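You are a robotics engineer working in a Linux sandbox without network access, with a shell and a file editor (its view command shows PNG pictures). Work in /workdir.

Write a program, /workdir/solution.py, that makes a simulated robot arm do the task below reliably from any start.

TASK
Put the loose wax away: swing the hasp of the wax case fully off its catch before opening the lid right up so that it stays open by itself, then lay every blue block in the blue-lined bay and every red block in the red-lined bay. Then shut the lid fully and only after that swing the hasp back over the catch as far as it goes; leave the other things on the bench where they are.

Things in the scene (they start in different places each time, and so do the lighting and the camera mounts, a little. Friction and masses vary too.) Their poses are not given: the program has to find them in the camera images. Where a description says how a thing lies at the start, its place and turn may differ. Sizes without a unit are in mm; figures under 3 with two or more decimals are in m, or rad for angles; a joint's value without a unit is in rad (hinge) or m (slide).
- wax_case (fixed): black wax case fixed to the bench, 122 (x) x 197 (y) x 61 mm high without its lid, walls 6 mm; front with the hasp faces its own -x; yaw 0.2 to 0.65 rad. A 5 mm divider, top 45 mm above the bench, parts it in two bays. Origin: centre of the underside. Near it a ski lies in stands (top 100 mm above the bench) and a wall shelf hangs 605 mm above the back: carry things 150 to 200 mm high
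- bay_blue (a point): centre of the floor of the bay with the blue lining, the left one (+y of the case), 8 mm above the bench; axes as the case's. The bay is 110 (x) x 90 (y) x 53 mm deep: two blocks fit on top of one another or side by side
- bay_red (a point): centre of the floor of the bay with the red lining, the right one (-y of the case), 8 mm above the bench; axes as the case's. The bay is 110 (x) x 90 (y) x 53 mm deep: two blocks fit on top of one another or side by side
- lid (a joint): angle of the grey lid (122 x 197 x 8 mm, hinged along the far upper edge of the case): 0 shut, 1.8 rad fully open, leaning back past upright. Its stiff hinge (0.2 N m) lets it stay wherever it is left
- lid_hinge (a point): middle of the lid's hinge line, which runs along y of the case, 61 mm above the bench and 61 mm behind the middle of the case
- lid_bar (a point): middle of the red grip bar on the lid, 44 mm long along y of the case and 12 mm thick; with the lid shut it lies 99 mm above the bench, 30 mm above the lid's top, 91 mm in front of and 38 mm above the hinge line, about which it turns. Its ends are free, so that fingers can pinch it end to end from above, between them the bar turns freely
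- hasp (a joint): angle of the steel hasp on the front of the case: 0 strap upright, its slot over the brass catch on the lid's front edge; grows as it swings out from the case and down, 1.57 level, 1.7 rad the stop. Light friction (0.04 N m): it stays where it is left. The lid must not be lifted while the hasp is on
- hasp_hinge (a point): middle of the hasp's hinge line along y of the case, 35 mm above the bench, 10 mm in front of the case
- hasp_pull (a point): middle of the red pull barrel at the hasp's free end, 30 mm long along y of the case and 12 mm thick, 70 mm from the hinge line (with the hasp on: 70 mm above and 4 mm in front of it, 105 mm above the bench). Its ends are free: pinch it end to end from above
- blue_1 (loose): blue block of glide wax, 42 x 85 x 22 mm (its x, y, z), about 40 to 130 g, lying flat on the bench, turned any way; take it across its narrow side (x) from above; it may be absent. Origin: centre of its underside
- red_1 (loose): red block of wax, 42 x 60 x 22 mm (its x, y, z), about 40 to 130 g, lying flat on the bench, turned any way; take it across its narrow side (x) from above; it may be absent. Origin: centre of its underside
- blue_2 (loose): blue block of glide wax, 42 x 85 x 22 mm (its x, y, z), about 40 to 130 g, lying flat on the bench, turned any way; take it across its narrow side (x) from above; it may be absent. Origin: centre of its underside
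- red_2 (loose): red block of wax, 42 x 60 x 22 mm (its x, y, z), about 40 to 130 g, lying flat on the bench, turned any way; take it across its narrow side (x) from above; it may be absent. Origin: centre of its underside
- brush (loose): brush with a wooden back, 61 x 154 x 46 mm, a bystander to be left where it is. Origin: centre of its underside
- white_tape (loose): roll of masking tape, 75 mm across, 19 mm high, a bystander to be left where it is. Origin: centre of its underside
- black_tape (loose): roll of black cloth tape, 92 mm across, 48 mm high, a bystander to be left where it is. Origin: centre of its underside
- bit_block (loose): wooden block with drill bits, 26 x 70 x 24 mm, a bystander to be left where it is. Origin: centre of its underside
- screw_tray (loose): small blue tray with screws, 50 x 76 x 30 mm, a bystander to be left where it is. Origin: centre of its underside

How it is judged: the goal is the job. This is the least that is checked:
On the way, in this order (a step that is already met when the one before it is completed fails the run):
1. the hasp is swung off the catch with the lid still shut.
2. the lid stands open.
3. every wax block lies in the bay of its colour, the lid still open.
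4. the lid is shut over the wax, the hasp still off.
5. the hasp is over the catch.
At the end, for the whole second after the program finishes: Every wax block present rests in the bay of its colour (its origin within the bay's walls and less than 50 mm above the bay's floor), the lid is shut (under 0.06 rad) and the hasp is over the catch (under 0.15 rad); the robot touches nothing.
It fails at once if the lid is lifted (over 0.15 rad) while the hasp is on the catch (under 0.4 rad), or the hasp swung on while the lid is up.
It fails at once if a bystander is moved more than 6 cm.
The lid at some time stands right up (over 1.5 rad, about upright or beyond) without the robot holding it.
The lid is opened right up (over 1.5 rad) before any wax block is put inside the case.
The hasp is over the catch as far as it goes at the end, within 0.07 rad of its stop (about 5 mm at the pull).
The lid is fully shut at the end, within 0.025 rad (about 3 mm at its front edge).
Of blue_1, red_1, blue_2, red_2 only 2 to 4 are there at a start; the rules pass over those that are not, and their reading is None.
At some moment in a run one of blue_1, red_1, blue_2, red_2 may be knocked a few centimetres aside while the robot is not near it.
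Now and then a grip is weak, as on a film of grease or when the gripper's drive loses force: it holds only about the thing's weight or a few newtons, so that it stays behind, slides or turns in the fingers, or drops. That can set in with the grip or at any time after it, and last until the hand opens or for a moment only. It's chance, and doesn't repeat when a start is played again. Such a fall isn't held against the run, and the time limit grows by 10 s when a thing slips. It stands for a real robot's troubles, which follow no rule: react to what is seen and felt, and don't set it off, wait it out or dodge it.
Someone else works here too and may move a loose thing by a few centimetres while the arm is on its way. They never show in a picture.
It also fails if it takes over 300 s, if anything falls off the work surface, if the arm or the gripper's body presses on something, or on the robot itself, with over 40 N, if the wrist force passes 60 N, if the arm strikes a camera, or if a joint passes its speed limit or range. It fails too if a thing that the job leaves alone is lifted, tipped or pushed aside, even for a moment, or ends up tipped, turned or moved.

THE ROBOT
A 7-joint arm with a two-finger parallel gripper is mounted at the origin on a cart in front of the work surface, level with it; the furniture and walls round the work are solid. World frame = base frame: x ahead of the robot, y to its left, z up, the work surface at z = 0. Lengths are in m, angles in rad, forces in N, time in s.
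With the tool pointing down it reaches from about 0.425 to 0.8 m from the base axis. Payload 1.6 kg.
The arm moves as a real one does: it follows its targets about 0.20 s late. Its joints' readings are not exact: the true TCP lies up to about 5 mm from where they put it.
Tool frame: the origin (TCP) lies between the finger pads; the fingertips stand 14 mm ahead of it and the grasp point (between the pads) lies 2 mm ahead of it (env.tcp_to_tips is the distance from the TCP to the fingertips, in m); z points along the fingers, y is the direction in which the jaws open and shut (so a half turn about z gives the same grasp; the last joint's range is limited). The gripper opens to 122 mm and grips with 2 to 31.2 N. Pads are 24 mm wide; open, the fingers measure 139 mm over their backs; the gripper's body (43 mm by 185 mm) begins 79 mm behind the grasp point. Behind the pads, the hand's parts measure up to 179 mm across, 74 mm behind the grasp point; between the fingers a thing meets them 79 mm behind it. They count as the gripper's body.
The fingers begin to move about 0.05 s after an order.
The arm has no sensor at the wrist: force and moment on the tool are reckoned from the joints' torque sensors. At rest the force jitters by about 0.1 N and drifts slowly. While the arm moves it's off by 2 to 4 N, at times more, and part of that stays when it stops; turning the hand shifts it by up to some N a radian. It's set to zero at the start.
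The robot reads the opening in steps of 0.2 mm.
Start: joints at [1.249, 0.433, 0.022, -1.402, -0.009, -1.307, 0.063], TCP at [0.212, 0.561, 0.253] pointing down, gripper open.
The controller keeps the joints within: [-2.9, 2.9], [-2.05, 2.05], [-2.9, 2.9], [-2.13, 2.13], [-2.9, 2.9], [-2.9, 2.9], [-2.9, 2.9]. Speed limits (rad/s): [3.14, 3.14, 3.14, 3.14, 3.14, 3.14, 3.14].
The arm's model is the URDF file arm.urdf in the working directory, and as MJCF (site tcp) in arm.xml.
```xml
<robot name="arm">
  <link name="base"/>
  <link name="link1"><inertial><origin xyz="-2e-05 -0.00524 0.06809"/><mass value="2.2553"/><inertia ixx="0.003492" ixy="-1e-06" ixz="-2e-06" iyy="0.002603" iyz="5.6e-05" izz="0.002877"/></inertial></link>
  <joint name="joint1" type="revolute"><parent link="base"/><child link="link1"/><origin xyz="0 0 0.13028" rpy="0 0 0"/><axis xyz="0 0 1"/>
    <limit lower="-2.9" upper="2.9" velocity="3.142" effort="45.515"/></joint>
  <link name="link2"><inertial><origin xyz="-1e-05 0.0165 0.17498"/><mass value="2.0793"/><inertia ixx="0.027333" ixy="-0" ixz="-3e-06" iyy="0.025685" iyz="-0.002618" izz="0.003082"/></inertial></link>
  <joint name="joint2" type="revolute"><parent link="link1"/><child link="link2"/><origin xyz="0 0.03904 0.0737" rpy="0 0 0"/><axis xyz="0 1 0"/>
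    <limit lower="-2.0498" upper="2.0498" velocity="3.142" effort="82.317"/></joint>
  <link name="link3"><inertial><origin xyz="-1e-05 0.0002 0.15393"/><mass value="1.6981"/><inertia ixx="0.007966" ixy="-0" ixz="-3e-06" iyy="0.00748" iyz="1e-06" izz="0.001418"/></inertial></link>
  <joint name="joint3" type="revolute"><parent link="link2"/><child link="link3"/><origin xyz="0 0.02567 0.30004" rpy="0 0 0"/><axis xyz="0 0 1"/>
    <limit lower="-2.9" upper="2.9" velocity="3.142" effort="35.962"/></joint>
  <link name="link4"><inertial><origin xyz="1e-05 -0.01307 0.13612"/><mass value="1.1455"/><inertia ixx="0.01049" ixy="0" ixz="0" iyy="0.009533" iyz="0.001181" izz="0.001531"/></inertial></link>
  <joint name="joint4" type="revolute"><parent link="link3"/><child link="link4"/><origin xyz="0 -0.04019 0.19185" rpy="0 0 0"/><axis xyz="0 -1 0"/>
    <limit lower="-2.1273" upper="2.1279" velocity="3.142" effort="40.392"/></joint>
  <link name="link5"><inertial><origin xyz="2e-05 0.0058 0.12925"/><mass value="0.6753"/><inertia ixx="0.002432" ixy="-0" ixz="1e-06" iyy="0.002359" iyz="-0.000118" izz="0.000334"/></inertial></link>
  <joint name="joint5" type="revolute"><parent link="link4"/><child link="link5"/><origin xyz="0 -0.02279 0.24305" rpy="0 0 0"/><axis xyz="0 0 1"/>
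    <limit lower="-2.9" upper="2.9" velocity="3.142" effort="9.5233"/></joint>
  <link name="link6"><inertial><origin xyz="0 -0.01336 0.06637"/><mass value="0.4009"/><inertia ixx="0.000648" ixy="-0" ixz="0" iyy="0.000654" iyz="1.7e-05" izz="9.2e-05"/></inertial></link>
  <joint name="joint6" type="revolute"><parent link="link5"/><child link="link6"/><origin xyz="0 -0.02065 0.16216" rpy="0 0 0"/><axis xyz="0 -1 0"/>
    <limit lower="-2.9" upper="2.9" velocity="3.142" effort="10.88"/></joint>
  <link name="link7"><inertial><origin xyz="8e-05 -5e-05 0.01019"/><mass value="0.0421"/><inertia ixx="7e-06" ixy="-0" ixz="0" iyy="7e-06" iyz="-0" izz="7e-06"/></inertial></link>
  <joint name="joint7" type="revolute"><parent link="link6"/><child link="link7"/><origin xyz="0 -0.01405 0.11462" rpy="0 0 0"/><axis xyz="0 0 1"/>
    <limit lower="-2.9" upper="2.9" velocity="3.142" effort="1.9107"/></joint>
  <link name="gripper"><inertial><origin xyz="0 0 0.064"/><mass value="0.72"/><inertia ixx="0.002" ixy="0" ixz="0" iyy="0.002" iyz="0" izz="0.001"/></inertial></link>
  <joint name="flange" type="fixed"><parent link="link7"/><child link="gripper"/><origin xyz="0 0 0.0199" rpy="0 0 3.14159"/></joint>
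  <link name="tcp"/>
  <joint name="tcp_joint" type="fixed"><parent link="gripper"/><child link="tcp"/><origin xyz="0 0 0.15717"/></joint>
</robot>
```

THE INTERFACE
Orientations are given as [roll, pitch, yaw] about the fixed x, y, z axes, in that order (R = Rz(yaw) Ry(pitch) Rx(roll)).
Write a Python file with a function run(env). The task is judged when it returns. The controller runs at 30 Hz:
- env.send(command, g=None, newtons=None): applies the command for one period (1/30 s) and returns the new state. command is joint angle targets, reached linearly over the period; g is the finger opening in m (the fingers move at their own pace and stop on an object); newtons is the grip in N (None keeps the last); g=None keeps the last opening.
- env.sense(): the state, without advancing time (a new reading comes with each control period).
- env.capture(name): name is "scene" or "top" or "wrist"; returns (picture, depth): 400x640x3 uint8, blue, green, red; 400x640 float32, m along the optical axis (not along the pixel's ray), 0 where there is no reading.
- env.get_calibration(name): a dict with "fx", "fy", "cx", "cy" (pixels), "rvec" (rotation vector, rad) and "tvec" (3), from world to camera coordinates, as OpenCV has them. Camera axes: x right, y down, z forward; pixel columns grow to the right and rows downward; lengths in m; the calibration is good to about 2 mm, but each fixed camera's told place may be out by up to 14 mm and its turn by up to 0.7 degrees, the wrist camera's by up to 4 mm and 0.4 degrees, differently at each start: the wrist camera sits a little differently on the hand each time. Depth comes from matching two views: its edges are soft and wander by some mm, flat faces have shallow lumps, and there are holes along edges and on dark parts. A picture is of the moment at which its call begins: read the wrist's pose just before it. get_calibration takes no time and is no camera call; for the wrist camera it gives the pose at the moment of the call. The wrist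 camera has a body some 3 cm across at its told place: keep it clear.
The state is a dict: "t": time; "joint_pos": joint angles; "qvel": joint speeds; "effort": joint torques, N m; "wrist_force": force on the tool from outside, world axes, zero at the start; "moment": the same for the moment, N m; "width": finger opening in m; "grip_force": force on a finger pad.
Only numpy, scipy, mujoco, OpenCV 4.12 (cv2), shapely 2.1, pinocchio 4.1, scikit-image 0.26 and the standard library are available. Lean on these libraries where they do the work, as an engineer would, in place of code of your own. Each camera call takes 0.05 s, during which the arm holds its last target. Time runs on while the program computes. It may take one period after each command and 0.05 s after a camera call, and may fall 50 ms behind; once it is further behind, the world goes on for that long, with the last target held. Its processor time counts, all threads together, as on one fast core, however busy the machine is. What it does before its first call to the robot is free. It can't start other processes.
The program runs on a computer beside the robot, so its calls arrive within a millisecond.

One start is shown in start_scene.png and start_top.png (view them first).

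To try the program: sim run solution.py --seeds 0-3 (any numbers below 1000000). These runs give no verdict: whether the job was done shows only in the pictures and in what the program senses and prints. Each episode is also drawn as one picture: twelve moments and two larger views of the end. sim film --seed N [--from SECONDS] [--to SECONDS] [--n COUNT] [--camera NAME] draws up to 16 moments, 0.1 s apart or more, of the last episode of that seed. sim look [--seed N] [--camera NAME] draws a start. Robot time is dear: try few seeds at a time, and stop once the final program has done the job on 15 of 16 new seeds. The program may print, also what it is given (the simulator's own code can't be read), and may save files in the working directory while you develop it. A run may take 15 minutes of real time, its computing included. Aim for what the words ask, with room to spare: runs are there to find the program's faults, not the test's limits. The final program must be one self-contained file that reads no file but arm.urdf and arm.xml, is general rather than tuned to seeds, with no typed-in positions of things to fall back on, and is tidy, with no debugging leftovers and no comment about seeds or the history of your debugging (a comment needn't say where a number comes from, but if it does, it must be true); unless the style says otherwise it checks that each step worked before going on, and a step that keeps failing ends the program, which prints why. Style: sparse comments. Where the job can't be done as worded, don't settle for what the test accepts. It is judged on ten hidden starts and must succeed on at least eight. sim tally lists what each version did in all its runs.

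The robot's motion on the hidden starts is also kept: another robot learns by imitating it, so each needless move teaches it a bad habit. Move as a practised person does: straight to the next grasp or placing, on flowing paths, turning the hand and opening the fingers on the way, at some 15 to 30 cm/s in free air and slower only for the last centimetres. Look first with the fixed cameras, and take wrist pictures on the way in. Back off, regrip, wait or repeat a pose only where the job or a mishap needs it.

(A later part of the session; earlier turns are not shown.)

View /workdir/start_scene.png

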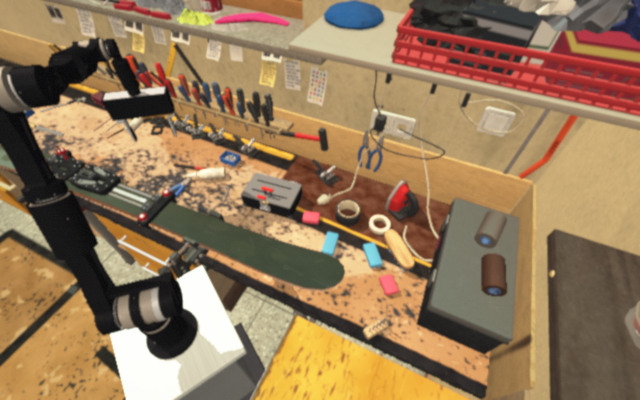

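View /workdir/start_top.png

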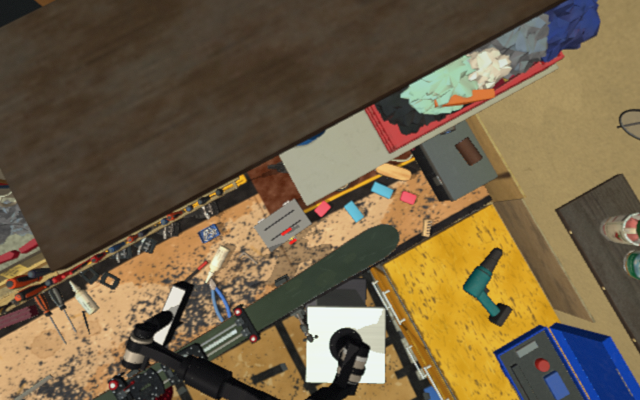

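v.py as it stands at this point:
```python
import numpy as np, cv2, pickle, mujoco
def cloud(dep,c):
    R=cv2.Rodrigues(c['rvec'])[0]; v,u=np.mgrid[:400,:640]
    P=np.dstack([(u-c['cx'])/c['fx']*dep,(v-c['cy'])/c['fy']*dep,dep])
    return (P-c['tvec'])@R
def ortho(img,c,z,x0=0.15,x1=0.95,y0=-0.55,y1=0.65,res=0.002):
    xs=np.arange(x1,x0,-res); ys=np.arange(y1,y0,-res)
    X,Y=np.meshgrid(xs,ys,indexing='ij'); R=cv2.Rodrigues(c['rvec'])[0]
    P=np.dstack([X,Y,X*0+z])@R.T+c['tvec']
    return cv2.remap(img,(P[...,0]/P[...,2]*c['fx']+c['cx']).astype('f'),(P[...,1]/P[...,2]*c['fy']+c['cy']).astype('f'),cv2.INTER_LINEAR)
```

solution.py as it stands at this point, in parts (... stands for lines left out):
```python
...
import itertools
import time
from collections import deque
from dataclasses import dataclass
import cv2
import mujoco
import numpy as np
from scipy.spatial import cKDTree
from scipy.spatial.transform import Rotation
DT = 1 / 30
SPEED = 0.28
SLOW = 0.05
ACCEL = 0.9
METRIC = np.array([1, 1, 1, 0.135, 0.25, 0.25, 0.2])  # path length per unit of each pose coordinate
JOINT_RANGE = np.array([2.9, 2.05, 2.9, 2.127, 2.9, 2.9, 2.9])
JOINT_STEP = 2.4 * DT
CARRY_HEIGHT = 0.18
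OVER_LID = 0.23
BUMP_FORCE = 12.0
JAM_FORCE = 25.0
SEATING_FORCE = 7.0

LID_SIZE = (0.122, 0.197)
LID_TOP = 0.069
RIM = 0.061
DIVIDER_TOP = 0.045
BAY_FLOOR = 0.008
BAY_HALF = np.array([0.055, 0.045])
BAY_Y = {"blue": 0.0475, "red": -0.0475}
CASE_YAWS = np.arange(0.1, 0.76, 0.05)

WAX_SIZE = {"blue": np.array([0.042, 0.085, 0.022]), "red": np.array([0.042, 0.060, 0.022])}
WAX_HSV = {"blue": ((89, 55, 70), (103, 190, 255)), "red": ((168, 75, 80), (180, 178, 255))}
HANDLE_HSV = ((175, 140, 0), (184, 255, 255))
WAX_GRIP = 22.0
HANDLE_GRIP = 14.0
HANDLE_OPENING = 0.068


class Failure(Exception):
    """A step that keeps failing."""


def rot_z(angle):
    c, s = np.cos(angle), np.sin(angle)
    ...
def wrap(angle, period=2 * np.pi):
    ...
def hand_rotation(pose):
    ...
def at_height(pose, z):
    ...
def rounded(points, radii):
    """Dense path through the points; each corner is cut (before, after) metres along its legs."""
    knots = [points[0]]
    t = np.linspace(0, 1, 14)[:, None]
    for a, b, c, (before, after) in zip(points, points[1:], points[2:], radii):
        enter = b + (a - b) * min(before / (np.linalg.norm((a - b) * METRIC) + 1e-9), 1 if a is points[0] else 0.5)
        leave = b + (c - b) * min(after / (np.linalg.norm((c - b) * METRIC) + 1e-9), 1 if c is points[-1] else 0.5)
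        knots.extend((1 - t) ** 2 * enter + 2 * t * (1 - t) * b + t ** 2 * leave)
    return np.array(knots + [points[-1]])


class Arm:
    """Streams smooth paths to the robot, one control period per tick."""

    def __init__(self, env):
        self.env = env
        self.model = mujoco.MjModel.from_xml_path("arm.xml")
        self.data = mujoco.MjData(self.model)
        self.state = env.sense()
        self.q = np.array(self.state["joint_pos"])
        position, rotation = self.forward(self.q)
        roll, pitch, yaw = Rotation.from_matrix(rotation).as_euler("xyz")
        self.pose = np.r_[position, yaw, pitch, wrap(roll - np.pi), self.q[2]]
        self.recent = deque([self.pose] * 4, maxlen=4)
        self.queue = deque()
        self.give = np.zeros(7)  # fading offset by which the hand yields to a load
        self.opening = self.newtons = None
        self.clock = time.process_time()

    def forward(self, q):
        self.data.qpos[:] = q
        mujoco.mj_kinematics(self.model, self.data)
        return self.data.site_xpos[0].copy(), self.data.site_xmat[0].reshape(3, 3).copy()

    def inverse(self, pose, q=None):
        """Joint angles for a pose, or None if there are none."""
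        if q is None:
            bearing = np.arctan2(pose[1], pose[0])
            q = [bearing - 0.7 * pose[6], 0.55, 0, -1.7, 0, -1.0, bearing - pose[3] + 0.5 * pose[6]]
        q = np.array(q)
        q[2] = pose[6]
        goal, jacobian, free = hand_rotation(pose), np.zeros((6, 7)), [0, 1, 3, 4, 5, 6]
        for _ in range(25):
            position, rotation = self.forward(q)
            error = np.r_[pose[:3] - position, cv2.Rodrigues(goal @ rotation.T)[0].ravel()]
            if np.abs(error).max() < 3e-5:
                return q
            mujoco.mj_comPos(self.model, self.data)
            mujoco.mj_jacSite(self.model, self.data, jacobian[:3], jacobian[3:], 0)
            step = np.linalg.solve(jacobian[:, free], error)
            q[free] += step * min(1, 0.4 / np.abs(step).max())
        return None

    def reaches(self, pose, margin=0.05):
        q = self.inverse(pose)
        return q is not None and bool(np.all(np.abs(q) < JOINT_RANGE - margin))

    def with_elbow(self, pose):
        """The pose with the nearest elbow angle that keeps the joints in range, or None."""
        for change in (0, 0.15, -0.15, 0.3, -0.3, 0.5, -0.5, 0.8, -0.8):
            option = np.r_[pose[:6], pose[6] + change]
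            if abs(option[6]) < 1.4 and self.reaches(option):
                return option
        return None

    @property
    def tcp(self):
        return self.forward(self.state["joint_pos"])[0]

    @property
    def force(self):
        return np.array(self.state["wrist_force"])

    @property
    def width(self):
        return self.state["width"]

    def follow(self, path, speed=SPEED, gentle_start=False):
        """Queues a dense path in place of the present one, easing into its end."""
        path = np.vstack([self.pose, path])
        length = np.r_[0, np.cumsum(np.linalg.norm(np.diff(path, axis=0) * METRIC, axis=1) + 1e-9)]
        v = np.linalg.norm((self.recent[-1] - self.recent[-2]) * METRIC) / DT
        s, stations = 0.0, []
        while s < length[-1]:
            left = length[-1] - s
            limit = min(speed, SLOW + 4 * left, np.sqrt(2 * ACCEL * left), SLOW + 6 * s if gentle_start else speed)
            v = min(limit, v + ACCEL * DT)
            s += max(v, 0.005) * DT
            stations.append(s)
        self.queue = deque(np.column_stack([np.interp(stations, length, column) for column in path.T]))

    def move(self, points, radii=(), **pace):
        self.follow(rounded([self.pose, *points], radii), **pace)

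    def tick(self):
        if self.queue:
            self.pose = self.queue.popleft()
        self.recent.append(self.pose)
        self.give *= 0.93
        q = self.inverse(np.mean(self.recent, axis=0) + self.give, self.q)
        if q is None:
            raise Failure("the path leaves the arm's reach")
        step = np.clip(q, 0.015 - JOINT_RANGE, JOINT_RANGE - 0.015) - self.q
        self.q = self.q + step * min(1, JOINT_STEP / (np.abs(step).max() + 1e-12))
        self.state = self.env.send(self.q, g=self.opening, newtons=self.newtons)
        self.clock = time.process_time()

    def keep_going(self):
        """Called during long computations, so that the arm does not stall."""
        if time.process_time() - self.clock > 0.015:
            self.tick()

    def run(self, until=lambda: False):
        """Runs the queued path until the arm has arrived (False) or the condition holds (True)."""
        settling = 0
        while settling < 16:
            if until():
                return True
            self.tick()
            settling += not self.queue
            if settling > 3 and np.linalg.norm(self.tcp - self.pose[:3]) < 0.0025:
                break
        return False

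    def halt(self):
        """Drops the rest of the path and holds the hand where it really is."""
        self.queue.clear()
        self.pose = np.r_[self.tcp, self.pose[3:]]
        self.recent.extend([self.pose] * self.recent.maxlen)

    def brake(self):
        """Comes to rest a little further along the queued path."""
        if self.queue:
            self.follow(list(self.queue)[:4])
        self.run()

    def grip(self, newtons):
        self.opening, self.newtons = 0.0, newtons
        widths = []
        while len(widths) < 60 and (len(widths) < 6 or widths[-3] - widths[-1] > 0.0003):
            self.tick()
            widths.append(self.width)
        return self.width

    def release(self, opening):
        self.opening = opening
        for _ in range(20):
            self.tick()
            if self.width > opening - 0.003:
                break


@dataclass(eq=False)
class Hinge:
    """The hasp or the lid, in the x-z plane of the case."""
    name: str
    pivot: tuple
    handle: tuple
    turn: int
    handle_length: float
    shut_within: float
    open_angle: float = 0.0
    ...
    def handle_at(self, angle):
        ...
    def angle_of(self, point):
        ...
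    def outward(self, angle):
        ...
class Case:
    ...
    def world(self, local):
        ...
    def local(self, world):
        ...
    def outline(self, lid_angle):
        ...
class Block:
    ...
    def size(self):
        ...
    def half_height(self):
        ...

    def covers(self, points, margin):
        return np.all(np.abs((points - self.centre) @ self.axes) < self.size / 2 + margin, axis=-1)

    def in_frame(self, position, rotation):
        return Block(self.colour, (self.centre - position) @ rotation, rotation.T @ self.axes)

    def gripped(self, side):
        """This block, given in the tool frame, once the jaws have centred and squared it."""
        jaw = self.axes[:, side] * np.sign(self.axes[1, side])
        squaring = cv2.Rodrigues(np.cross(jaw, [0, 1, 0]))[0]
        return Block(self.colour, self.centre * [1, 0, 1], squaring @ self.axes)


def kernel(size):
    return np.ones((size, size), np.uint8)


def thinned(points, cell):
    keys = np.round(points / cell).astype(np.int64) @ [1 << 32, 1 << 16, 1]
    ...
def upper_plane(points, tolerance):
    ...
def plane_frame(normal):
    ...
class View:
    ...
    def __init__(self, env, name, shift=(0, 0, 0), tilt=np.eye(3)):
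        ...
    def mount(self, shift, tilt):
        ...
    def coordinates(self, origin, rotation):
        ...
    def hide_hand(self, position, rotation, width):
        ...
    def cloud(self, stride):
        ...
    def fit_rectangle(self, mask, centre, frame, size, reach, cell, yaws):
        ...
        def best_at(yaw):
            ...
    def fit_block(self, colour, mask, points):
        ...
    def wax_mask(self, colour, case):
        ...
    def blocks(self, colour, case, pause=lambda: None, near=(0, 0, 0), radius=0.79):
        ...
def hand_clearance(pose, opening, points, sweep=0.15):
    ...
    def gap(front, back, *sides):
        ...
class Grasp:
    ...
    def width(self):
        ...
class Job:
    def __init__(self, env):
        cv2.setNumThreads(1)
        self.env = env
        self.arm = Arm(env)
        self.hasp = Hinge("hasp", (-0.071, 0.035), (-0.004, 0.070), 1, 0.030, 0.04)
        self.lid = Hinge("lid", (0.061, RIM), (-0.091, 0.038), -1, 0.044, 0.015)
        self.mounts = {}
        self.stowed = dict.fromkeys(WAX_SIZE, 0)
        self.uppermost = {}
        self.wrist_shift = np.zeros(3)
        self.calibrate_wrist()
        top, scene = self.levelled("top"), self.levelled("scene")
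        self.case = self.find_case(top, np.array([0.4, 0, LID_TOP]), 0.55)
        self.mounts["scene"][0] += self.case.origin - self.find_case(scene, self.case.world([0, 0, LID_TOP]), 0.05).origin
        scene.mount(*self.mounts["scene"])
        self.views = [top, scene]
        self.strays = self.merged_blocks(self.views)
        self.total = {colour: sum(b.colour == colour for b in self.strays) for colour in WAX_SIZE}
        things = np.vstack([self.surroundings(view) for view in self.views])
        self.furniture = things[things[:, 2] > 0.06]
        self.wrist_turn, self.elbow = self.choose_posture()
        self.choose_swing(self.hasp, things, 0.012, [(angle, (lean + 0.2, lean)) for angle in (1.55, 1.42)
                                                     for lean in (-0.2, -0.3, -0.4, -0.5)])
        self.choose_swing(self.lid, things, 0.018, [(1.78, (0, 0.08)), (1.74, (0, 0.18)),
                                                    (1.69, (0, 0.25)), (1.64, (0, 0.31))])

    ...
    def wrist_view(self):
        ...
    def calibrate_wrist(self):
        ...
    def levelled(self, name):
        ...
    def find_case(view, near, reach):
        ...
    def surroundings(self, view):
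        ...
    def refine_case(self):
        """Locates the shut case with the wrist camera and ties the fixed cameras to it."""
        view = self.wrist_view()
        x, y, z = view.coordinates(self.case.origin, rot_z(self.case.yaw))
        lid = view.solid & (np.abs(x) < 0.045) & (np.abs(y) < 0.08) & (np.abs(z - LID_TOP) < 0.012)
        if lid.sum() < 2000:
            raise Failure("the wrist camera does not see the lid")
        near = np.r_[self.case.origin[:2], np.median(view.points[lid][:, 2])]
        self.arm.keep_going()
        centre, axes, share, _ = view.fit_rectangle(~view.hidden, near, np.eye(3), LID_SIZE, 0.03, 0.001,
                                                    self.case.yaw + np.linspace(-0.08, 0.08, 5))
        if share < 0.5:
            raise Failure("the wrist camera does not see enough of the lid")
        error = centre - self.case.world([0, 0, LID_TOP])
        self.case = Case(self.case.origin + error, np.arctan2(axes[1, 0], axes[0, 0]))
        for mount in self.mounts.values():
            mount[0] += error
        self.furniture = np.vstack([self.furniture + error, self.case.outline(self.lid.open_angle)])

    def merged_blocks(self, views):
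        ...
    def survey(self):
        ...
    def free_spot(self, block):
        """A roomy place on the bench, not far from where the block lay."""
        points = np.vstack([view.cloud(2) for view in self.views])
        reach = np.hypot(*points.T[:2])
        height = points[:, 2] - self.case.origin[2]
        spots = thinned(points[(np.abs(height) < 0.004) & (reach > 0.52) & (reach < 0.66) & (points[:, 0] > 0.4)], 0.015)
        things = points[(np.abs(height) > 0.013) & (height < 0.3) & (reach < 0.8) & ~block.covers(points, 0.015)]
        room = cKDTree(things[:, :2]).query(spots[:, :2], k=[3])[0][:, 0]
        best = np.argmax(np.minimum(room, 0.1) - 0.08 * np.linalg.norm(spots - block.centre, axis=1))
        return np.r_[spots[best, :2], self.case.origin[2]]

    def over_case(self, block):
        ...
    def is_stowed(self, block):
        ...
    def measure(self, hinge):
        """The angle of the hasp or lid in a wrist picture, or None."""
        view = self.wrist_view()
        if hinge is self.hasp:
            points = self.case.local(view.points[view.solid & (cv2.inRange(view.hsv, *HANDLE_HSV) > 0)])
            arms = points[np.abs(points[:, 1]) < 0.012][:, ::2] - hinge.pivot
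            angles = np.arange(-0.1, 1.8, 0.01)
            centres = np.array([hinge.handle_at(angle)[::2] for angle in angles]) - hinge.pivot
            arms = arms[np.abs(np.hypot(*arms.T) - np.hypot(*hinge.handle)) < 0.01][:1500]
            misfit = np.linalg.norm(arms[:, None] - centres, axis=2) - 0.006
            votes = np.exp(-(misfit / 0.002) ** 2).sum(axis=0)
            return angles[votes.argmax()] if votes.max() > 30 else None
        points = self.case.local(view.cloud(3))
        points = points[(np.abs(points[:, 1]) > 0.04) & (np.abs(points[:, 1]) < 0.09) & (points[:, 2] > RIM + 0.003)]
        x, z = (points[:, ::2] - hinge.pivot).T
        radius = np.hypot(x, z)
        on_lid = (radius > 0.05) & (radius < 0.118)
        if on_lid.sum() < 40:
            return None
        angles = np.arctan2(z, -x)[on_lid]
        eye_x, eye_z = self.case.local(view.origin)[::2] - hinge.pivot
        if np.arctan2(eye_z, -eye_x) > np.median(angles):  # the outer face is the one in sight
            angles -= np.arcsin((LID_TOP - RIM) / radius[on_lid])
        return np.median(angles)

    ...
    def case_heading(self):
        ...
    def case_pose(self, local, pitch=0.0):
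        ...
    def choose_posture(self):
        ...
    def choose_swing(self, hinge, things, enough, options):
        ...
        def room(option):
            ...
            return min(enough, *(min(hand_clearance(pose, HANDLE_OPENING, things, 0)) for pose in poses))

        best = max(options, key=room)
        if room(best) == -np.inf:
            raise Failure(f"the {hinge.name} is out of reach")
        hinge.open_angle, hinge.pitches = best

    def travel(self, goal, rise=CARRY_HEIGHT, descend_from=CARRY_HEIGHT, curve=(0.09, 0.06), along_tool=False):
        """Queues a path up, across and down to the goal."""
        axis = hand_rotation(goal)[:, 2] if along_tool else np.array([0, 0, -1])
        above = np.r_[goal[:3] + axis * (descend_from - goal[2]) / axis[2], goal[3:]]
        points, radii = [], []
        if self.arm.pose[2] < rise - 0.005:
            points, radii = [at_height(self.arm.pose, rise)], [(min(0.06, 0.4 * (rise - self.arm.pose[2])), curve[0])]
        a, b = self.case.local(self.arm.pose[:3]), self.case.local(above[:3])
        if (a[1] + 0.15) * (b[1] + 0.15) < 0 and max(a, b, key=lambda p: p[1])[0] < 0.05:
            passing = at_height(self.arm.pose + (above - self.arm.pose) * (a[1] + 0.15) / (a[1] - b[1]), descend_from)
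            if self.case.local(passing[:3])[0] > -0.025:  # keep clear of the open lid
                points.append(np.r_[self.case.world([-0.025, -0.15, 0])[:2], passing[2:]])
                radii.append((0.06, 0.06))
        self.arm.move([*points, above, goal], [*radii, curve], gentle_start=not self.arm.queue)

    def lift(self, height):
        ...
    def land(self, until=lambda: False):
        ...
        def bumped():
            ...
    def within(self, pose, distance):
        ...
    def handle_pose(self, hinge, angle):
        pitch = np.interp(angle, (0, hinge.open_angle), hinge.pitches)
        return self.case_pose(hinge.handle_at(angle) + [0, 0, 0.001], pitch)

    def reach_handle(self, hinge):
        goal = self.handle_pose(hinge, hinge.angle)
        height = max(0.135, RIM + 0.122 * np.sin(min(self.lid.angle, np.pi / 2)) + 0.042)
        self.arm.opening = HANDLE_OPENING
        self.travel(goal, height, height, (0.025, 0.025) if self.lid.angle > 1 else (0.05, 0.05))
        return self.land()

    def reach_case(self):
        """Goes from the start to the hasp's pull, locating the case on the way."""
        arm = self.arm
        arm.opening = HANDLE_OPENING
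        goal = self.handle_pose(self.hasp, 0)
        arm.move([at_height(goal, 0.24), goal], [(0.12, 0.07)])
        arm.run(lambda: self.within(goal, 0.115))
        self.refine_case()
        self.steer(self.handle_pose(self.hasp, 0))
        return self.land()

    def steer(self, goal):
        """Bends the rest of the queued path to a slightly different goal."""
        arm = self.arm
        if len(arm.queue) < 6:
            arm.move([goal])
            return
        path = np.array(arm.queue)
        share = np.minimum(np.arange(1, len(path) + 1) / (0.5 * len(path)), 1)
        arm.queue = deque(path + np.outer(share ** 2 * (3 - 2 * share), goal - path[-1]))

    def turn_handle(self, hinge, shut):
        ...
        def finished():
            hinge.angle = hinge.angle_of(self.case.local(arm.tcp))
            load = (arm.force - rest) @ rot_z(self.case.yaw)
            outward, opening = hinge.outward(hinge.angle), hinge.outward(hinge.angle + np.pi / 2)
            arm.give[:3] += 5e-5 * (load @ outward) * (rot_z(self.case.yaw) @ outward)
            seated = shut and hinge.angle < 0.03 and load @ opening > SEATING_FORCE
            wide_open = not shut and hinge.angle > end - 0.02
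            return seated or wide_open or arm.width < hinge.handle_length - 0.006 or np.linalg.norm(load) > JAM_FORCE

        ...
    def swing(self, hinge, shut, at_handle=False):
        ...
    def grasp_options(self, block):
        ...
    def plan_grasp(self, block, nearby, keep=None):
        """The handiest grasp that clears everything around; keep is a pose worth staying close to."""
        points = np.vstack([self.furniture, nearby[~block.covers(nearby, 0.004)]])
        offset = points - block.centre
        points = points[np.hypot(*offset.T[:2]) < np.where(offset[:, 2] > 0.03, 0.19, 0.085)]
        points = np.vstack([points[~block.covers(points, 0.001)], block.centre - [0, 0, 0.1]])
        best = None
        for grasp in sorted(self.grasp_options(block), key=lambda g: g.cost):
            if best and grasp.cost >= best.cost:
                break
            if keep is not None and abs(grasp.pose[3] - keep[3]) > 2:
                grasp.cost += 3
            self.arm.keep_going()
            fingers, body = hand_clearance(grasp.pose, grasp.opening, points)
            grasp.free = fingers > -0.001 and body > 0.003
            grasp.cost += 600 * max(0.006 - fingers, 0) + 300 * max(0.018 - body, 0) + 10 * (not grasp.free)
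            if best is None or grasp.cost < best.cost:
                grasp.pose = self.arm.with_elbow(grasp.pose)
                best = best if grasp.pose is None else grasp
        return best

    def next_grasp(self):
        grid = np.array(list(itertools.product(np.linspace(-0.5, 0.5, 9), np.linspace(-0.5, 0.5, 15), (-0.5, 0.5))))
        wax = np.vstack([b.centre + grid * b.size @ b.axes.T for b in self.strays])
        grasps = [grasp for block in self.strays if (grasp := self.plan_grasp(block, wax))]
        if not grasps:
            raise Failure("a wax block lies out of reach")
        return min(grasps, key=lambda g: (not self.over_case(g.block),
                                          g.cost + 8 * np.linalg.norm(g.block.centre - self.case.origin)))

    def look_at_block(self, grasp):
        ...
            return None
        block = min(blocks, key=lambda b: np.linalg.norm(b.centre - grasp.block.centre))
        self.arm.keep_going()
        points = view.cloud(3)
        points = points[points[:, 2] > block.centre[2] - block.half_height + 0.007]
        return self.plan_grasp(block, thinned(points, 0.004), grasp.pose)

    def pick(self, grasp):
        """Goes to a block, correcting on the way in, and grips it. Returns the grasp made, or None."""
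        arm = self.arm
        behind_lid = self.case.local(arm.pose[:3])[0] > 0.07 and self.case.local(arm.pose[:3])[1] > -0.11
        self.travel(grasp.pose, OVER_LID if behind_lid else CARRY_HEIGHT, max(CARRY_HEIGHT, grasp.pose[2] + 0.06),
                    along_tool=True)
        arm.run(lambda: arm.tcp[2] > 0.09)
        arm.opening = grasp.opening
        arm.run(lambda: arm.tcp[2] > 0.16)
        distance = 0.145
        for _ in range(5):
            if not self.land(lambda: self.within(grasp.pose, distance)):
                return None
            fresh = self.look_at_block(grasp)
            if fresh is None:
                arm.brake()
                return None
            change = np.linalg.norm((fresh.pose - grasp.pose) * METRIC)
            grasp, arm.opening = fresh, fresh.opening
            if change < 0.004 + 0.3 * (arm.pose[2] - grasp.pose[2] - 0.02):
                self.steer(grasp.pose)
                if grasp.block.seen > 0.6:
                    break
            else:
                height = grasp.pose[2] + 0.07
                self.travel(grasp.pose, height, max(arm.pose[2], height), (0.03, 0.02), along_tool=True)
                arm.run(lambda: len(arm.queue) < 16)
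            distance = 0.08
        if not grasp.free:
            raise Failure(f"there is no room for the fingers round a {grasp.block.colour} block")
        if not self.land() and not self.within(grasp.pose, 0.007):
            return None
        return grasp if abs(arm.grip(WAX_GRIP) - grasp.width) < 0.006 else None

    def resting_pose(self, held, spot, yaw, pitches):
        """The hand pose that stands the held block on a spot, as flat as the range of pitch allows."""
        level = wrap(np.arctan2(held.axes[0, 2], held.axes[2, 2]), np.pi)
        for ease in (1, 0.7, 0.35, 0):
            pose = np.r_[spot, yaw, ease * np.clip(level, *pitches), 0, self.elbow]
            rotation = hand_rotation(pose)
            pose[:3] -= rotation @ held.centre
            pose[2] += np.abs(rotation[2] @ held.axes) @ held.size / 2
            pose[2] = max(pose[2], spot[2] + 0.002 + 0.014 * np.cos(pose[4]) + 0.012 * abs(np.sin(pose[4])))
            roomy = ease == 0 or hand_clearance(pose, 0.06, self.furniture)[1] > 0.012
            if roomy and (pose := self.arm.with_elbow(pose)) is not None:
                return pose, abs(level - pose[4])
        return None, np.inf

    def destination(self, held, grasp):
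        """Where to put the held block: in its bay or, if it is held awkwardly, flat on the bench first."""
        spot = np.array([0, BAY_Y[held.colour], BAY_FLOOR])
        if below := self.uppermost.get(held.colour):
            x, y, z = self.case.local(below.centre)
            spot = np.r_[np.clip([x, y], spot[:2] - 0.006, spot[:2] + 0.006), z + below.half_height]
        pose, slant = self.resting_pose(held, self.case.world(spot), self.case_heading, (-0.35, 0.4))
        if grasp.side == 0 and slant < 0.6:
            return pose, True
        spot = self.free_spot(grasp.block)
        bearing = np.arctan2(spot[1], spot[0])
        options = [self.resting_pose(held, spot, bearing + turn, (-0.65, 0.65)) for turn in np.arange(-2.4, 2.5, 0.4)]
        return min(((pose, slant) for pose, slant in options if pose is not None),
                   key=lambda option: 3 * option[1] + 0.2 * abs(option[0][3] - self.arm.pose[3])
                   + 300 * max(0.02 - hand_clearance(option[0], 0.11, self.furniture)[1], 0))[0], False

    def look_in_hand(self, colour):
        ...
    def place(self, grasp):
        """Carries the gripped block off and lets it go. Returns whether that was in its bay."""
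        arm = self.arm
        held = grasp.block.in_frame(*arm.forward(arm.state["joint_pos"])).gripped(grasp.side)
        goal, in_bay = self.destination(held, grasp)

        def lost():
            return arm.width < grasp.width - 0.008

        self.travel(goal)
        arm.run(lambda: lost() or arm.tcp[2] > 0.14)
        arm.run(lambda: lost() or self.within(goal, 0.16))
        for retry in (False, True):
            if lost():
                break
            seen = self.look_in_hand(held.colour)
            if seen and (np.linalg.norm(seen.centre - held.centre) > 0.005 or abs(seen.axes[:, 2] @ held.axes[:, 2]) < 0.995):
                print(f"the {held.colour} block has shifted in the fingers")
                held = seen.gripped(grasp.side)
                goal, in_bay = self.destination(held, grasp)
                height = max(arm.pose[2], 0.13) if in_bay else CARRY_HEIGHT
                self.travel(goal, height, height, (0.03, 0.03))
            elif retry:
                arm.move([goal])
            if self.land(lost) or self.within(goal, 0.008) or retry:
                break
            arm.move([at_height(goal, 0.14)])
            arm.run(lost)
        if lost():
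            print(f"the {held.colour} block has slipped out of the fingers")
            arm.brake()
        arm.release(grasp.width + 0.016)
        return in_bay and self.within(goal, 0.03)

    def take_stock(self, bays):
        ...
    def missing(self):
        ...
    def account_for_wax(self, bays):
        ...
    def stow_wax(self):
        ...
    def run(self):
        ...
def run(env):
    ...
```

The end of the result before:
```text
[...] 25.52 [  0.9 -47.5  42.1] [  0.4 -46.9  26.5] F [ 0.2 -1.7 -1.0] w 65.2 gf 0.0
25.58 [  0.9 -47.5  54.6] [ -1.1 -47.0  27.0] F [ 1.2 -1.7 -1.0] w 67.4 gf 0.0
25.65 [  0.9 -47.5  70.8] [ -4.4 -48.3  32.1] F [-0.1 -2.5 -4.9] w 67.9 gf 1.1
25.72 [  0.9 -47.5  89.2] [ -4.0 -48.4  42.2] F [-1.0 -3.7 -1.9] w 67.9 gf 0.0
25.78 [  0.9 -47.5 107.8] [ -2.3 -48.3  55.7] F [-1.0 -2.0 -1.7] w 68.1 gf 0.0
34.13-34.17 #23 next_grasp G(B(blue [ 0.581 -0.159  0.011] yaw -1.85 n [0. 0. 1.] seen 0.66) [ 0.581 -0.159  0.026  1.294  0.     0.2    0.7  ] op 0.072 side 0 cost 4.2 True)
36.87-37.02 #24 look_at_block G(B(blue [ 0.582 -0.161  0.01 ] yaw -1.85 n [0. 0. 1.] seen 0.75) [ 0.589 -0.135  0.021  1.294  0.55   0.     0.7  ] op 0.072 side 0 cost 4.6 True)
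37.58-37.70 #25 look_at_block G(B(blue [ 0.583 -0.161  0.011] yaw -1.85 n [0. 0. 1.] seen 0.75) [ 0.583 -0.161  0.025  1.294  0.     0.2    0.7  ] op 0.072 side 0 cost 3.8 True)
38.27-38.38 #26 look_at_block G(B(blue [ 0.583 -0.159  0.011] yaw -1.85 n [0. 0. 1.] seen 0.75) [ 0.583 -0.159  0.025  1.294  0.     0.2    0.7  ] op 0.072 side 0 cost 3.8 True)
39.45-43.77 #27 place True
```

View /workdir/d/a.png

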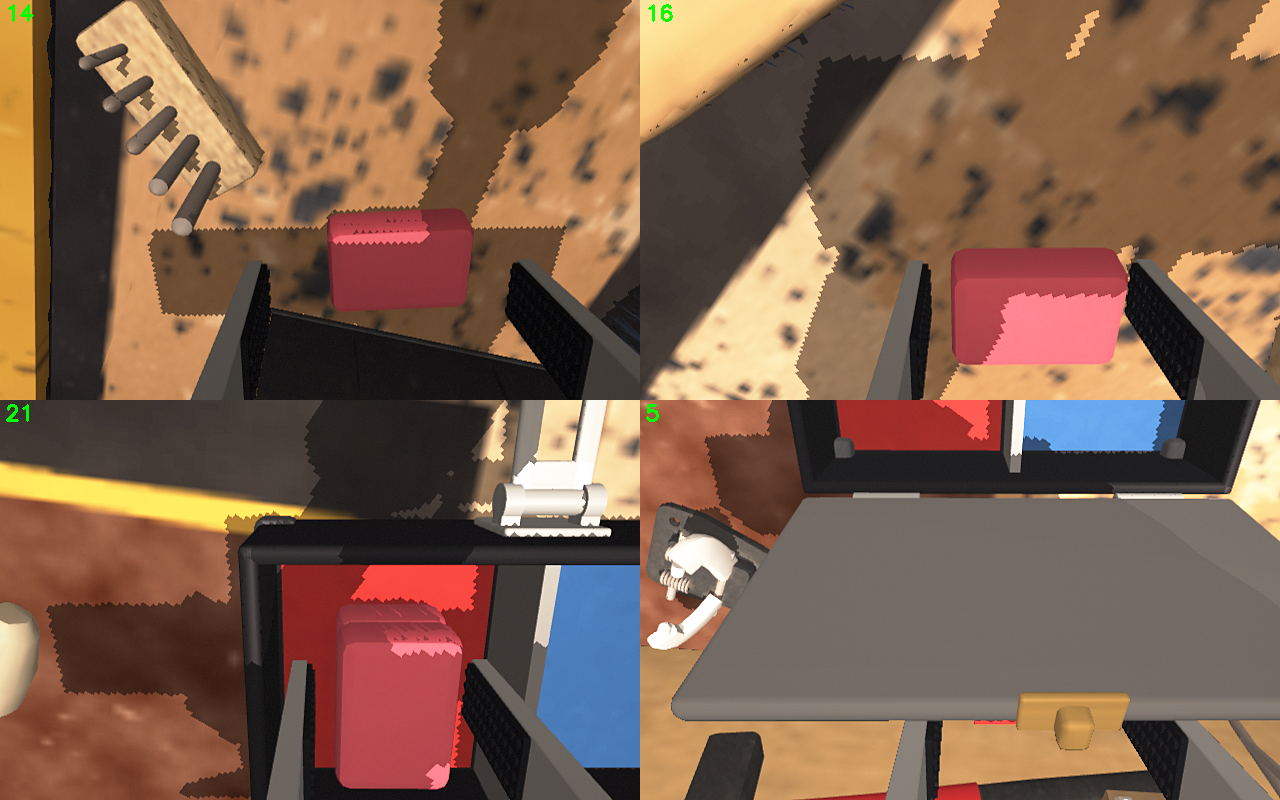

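```bash
cd /workdir; python - <<'E'
exec(open('ed.py').read())
R("speed=SPEED, gentle_start=False):","speed=SPEED, gentle_start=False, easing=4.0):")
R('''easing into its end."""''','''slowing by easing (m/s per m) towards its end."""''')
R("SLOW + 4 * left","SLOW + easing * left")
R("along_tool=False):","along_tool=False, easing=2.2):")
R("gentle_start=not self.arm.queue)","gentle_start=not self.arm.queue, easing=easing)")
B("    def gripped(","def kernel","\n")
s=s.replace("self.axes)\n\n\n\ndef kernel","self.axes)\n\n\ndef kernel")
R(".gripped(grasp.side)\n        goal","\n        held.centre[1] = 0\n        goal");R("seen.gripped(grasp.side)","seen")
R("    shut_within: float\n","    grip_offset: tuple  # of the TCP from the handle\n    shut_within: float\n")
R("0.030, 0.04)","0.030, (0, 0, 0.001), 0.025)");R("0.044, 0.015)","0.044, (0.004, 0, 0.001), 0.015)")
R("hinge.handle_at(angle) + [0, 0, 0.001]","hinge.handle_at(angle) + hinge.grip_offset")
R("hinge.angle_of(self.case.local(arm.tcp))","hinge.angle_of(self.case.local(arm.tcp) - hinge.grip_offset)")
B("        self.arm.opening = HANDLE_OPENING\n        self.travel","    def reach_case",'''        self.travel(goal, height, height, (0.025, 0.025) if self.lid.angle > 1 else (0.05, 0.05), easing=4.0)
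        self.arm.run(lambda: self.arm.tcp[2] > RIM + 0.02)
        self.arm.opening = HANDLE_OPENING
        return self.land()

''')
R("        share = np.minimum(np.arange(1, len(path) + 1) / (0.5 * len(path)), 1)\n","""        along = np.cumsum(np.linalg.norm(np.diff([arm.pose, *path], axis=0) * METRIC, axis=1)) + 1e-9
        share = np.minimum(along / max(along[-1] - 0.035, along[-1] / 2), 1)
""")
R("to a slightly different goal.","to a nearby goal, leaving the last stretch straight.")
R('''        best = None
        for grasp in sorted(self.grasp_options(block), key=lambda g: g.cost):''','''        options = list(self.grasp_options(block))
        if keep is not None:
            for grasp in options:
                grasp.cost += 12 * np.linalg.norm((grasp.pose - keep) * METRIC)
        best = None
        for grasp in sorted(options, key=lambda g: g.cost):''')
R('''            if keep is not None and abs(grasp.pose[3] - keep[3]) > 2:
                grasp.cost += 3
''','')
R("np.linalg.norm(g.block.centre - self.case.origin)","np.linalg.norm(g.block.centre - self.arm.pose[:3])")
B("        a, b = self.case.local(self.arm.pose[:3])","        self.arm.move([*points",'''        a, b = self.case.local(self.arm.pose[:3]), self.case.local(above[:3])
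        if (a[1] - BESIDE_CASE) * (b[1] - BESIDE_CASE) < 0:  # pass in front of the open lid's end
            passing = self.arm.pose + (above - self.arm.pose) * (a[1] - BESIDE_CASE) / (a[1] - b[1])
            limit = 0.03 if rise >= OVER_LID else -0.025
            if self.case.local(passing[:3])[0] > limit or rise >= OVER_LID:
                x = min(self.case.local(passing[:3])[0], limit)
                points.append(np.r_[self.case.world([x, BESIDE_CASE, (rise + descend_from) / 2]), passing[3:]])
                radii.append((0.06, 0.06))
''')
R("OVER_LID = 0.23\n","OVER_LID = 0.23\nBESIDE_CASE = -0.15\n")
B("        behind_lid = ","        if not grasp.free",'''        x, y, _ = self.case.local(arm.pose[:3])
        self.approach(grasp.pose, OVER_LID if x > 0.07 and y > -0.11 else CARRY_HEIGHT)
        arm.run(lambda: arm.tcp[2] > 0.09)
        arm.opening = grasp.opening
        arm.run(lambda: arm.tcp[2] > 0.13)
        for distance in (0.155, 0.09, 0.07, 0.07):
            if not self.land(lambda: self.within(grasp.pose, distance) and abs(arm.pose[3] - grasp.pose[3]) < 0.2):
                return None
            fresh = self.look_at_block(grasp)
            if fresh is None:
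                arm.brake()
                return None
            change = np.linalg.norm((fresh.pose - grasp.pose) * METRIC)
            grasp, arm.opening = fresh, fresh.opening
            if change > 0.004 + 0.7 * max(arm.pose[2] - grasp.pose[2] - 0.035, 0):
                self.approach(grasp.pose)
                continue
            self.steer(grasp.pose)
            if grasp.block.seen > 0.55:
                break
''')
R("    def pick(self",'''    def approach(self, goal, rise=CARRY_HEIGHT):
        """Queues the way to a grasp; from close by, the hand need not go up to carrying height."""
        pose = self.arm.pose
        if np.linalg.norm(goal[:2] - pose[:2]) < 0.07 and abs(goal[3] - pose[3]) < 0.5:
            rise = max(pose[2], goal[2] + 0.045)
            self.travel(goal, rise, max(rise - 0.03, goal[2] + 0.045), (0.03, 0.015), along_tool=True)
        else:
            self.travel(goal, rise, max(CARRY_HEIGHT, goal[2] + 0.06), along_tool=True)

    def pick(self''')
R('''        if not grasp.free:
''','''        if not grasp.free:
            arm.brake()
''')
R('''        for ease in (1, 0.7, 0.35, 0):
            pose = np.r_[spot, yaw, ease * np.clip(level, *pitches), 0, self.elbow]
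''','''        roll = np.clip(np.arcsin(held.axes[1, 2]) * np.sign(held.axes[2, 2]), -0.1, 0.1)
        for ease in (1, 0.7, 0.35, 0):
            pose = np.r_[spot, yaw, ease * np.clip(level, *pitches), ease * roll, self.elbow]
''')
R("hand_clearance(pose, 0.06, self.furniture)[1] > 0.012","hand_clearance(pose, 0.06, self.furniture)[1] > 0.01")
R("if grasp.side == 0 and slant < 0.6:","if grasp.width < BAY_OPENING and slant < 0.6:")
R("HANDLE_OPENING = 0.068\n","HANDLE_OPENING = 0.068\nBAY_OPENING = 0.067  # the widest at which the fingers fit a bay\n")
R("arm.release(grasp.width + 0.016)","arm.release(min(grasp.width + 0.016, BAY_OPENING) if in_bay else grasp.width + 0.016)")
R("        self.travel(goal)\n","        easing = 1.2 if grasp.side else 2.8\n        self.travel(goal, easing=easing)\n")
R("self.travel(goal, height, height, (0.03, 0.03))","self.travel(goal, height, height, (0.03, 0.03), easing=easing)")
R("                arm.move([goal])\n            if self.land(lost)","                arm.move([goal], easing=1.0)\n            if self.land(lost)")
R("self.case.origin[2]]\n","self.case.origin[2] + 0.003]\n")
R("        view = self.wrist_view()\n        self.lift(CARRY_HEIGHT)\n","        view = self.wrist_view()\n        if self.arm.pose[2] < 0.135:\n            self.lift(CARRY_HEIGHT)\n")
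R('''            arm.brake()
        arm.release(min''','''            arm.opening = grasp.width + 0.016
            arm.brake()
        arm.release(min''')
W()
E
sed -n '/    def pick/,$p' solution.py
python - <<'E'
from v import *
S,L,J=pickle.load(open('d/p35.pkl','rb'));n,img,dep,c,s=S[14];P=cloud(dep,c)
print([P[v,u,2].round(3) for u,v in [(183,226),(165,186),(140,147),(111,103),(87,64),(200,110)]],P[226,183],P[100,400])
F=J[4];print(F[np.linalg.norm(F[:,:2]-P[226,183,:2],axis=1)<.04])
E
```

```text
    def pick(self, grasp):
        """Goes to a block, correcting on the way in, and grips it. Returns the grasp made, or None."""
        arm = self.arm
        x, y, _ = self.case.local(arm.pose[:3])
        self.approach(grasp.pose, OVER_LID if x > 0.07 and y > -0.11 else CARRY_HEIGHT)
        arm.run(lambda: arm.tcp[2] > 0.09)
        arm.opening = grasp.opening
        arm.run(lambda: arm.tcp[2] > 0.13)
        for distance in (0.155, 0.09, 0.07, 0.07):
            if not self.land(lambda: self.within(grasp.pose, distance) and abs(arm.pose[3] - grasp.pose[3]) < 0.2):
                return None
            fresh = self.look_at_block(grasp)
            if fresh is None:
                arm.brake()
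                return None
            change = np.linalg.norm((fresh.pose - grasp.pose) * METRIC)
            grasp, arm.opening = fresh, fresh.opening
            if change > 0.004 + 0.7 * max(arm.pose[2] - grasp.pose[2] - 0.035, 0):
                self.approach(grasp.pose)
                continue
            self.steer(grasp.pose)
            if grasp.block.seen > 0.55:
                break
        if not grasp.free:
            arm.brake()
            raise Failure(f"there is no room for the fingers round a {grasp.block.colour} block")
        if not self.land() and not self.within(grasp.pose, 0.007):
            return None
        return grasp if abs(arm.grip(WAX_GRIP) - grasp.width) < 0.006 else None

    def resting_pose(self, held, spot, yaw, pitches):
        """The hand pose that stands the held block on a spot, as flat as the range of pitch allows."""
        level = wrap(np.arctan2(held.axes[0, 2], held.axes[2, 2]), np.pi)
        roll = np.clip(np.arcsin(held.axes[1, 2]) * np.sign(held.axes[2, 2]), -0.1, 0.1)
        for ease in (1, 0.7, 0.35, 0):
            pose = np.r_[spot, yaw, ease * np.clip(level, *pitches), ease * roll, self.elbow]
            rotation = hand_rotation(pose)
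            pose[:3] -= rotation @ held.centre
            pose[2] += np.abs(rotation[2] @ held.axes) @ held.size / 2
            pose[2] = max(pose[2], spot[2] + 0.002 + 0.014 * np.cos(pose[4]) + 0.012 * abs(np.sin(pose[4])))
            roomy = ease == 0 or hand_clearance(pose, 0.06, self.furniture)[1] > 0.01
            if roomy and (pose := self.arm.with_elbow(pose)) is not None:
                return pose, abs(level - pose[4])
        return None, np.inf

    def destination(self, held, grasp):
        """Where to put the held block: in its bay or, if it is held awkwardly, flat on the bench first."""
        spot = np.array([0, BAY_Y[held.colour], BAY_FLOOR])
        if below := self.uppermost.get(held.colour):
            x, y, z = self.case.local(below.centre)
            spot = np.r_[np.clip([x, y], spot[:2] - 0.006, spot[:2] + 0.006), z + below.half_height]
        pose, slant = self.resting_pose(held, self.case.world(spot), self.case_heading, (-0.35, 0.4))
        if grasp.width < BAY_OPENING and slant < 0.6:
            return pose, True
        spot = self.free_spot(grasp.block)
        bearing = np.arctan2(spot[1], spot[0])
        options = [self.resting_pose(held, spot, bearing + turn, (-0.65, 0.65)) for turn in np.arange(-2.4, 2.5, 0.4)]
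        return min(((pose, slant) for pose, slant in options if pose is not None),
                   key=lambda option: 3 * option[1] + 0.2 * abs(option[0][3] - self.arm.pose[3])
                   + 300 * max(0.02 - hand_clearance(option[0], 0.11, self.furniture)[1], 0))[0], False

    def look_in_hand(self, colour):
        view = self.wrist_view()
        blocks = view.blocks(colour, self.case, self.arm.keep_going, view.hand[0], 0.055)
        return next((b.in_frame(*view.hand) for b in blocks if b.seen > 0.35), None)

    def place(self, grasp):
        """Carries the gripped block off and lets it go. Returns whether that was in its bay."""
        arm = self.arm
        held = grasp.block.in_frame(*arm.forward(arm.state["joint_pos"]))
        held.centre[1] = 0
        goal, in_bay = self.destination(held, grasp)

        def lost():
            return arm.width < grasp.width - 0.008

        easing = 1.2 if grasp.side else 2.8
        self.travel(goal, easing=easing)
        arm.run(lambda: lost() or arm.tcp[2] > 0.14)
        arm.run(lambda: lost() or self.within(goal, 0.16))
        for retry in (False, True):
            if lost():
                break
            seen = self.look_in_hand(held.colour)
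            if seen and (np.linalg.norm(seen.centre - held.centre) > 0.005 or abs(seen.axes[:, 2] @ held.axes[:, 2]) < 0.995):
                print(f"the {held.colour} block has shifted in the fingers")
                held = seen
                goal, in_bay = self.destination(held, grasp)
                height = max(arm.pose[2], 0.13) if in_bay else CARRY_HEIGHT
                self.travel(goal, height, height, (0.03, 0.03), easing=easing)
            elif retry:
                arm.move([goal], easing=1.0)
            if self.land(lost) or self.within(goal, 0.008) or retry:
                break
            arm.move([at_height(goal, 0.14)])
            arm.run(lost)
        if lost():
            print(f"the {held.colour} block has slipped out of the fingers")
            arm.opening = grasp.width + 0.016
            arm.brake()
        arm.release(min(grasp.width + 0.016, BAY_OPENING) if in_bay else grasp.width + 0.016)
        return in_bay and self.within(goal, 0.03)

    def take_stock(self, bays):
        """Lists the wax still to be put away, and counts what lies in the bays in the wrist camera's sight."""
        view = self.wrist_view()
        if self.arm.pose[2] < 0.135:
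            self.lift(CARRY_HEIGHT)
        self.strays = self.survey()
        for colour in WAX_SIZE:
            blocks = [b for b in view.blocks(colour, self.case, self.arm.keep_going) if b.seen > 0.3]
            stowed = [b for b in blocks if self.is_stowed(b)]
            for block in blocks:
                if block not in stowed and (self.over_case(block) or block.seen > 0.6):
                    others = [b for b in self.strays if b.colour != colour or not block.covers(b.centre, 0.016)]
                    self.strays = others + [block]
            if stowed and colour in bays:
                top = self.uppermost[colour] = max(stowed, key=lambda b: b.centre[2])
                stacked = self.case.local(top.centre)[2] > BAY_FLOOR + 0.026
                self.stowed[colour] = max(self.stowed[colour], len(stowed), 2 if stacked else 1)

    def missing(self):
        return [c for c in WAX_SIZE if self.stowed[c] + sum(b.colour == c for b in self.strays) < self.total[c]]

    def account_for_wax(self, bays):
        """Takes stock; if a block is unaccounted for, looks into the case and then along the way to it."""
        self.take_stock(bays)
        for spot, in_sight in (([0, 0, 0.17], tuple(BAY_Y)), ([-0.02, -0.2, 0.2], ()), ([-0.08, 0.1, 0.22], ())):
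            if self.missing():
                goal = self.case_pose(spot)
                self.travel(goal, CARRY_HEIGHT, goal[2])
                self.arm.run(lambda: self.arm.tcp[2] > 0.1)
                self.arm.opening = 0.12
                self.arm.run()
                self.take_stock(in_sight)
        if self.missing():
            raise Failure(f"a {self.missing()[0]} block is nowhere to be seen")
        for colour in WAX_SIZE:
            self.total[colour] = max(self.total[colour], self.stowed[colour])

    def stow_wax(self):
        self.lift(OVER_LID)
        self.strays = self.survey() or self.strays
        for _ in range(14):
            if not self.strays:
                print(f"in the case: {self.stowed['blue']} blue, {self.stowed['red']} red")
                return
            grasp = self.pick(self.next_grasp())
            if grasp is None:
                print("the grasp did not come off")
                self.arm.release(max(self.arm.width, 0.056))
                self.lift(CARRY_HEIGHT)
                self.arm.run()
                self.account_for_wax(())
                continue
            self.account_for_wax((grasp.block.colour,) if self.place(grasp) else ())
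        raise Failure("the wax does not stay in its bays")

    def run(self):
        self.swing(self.hasp, shut=False, at_handle=self.reach_case())
        self.swing(self.lid, shut=False)
        self.stow_wax()
        self.swing(self.lid, shut=True)
        self.swing(self.hasp, shut=True)
        self.arm.move([at_height(self.arm.pose, 0.17)])
        self.arm.run()


def run(env):
    try:
        Job(env).run()
        print("done: the wax is put away and the case is latched")
    except Failure as failure:
        print(f"stopped: {failure}")
[np.float64(0.07), np.float64(0.063), np.float64(0.06), np.float64(0.057), np.float64(0.053), np.float64(0.026)] [ 0.52434971 -0.33361069  0.06962405] [ 0.56036396 -0.27209063  0.0018382 ]
[]
```

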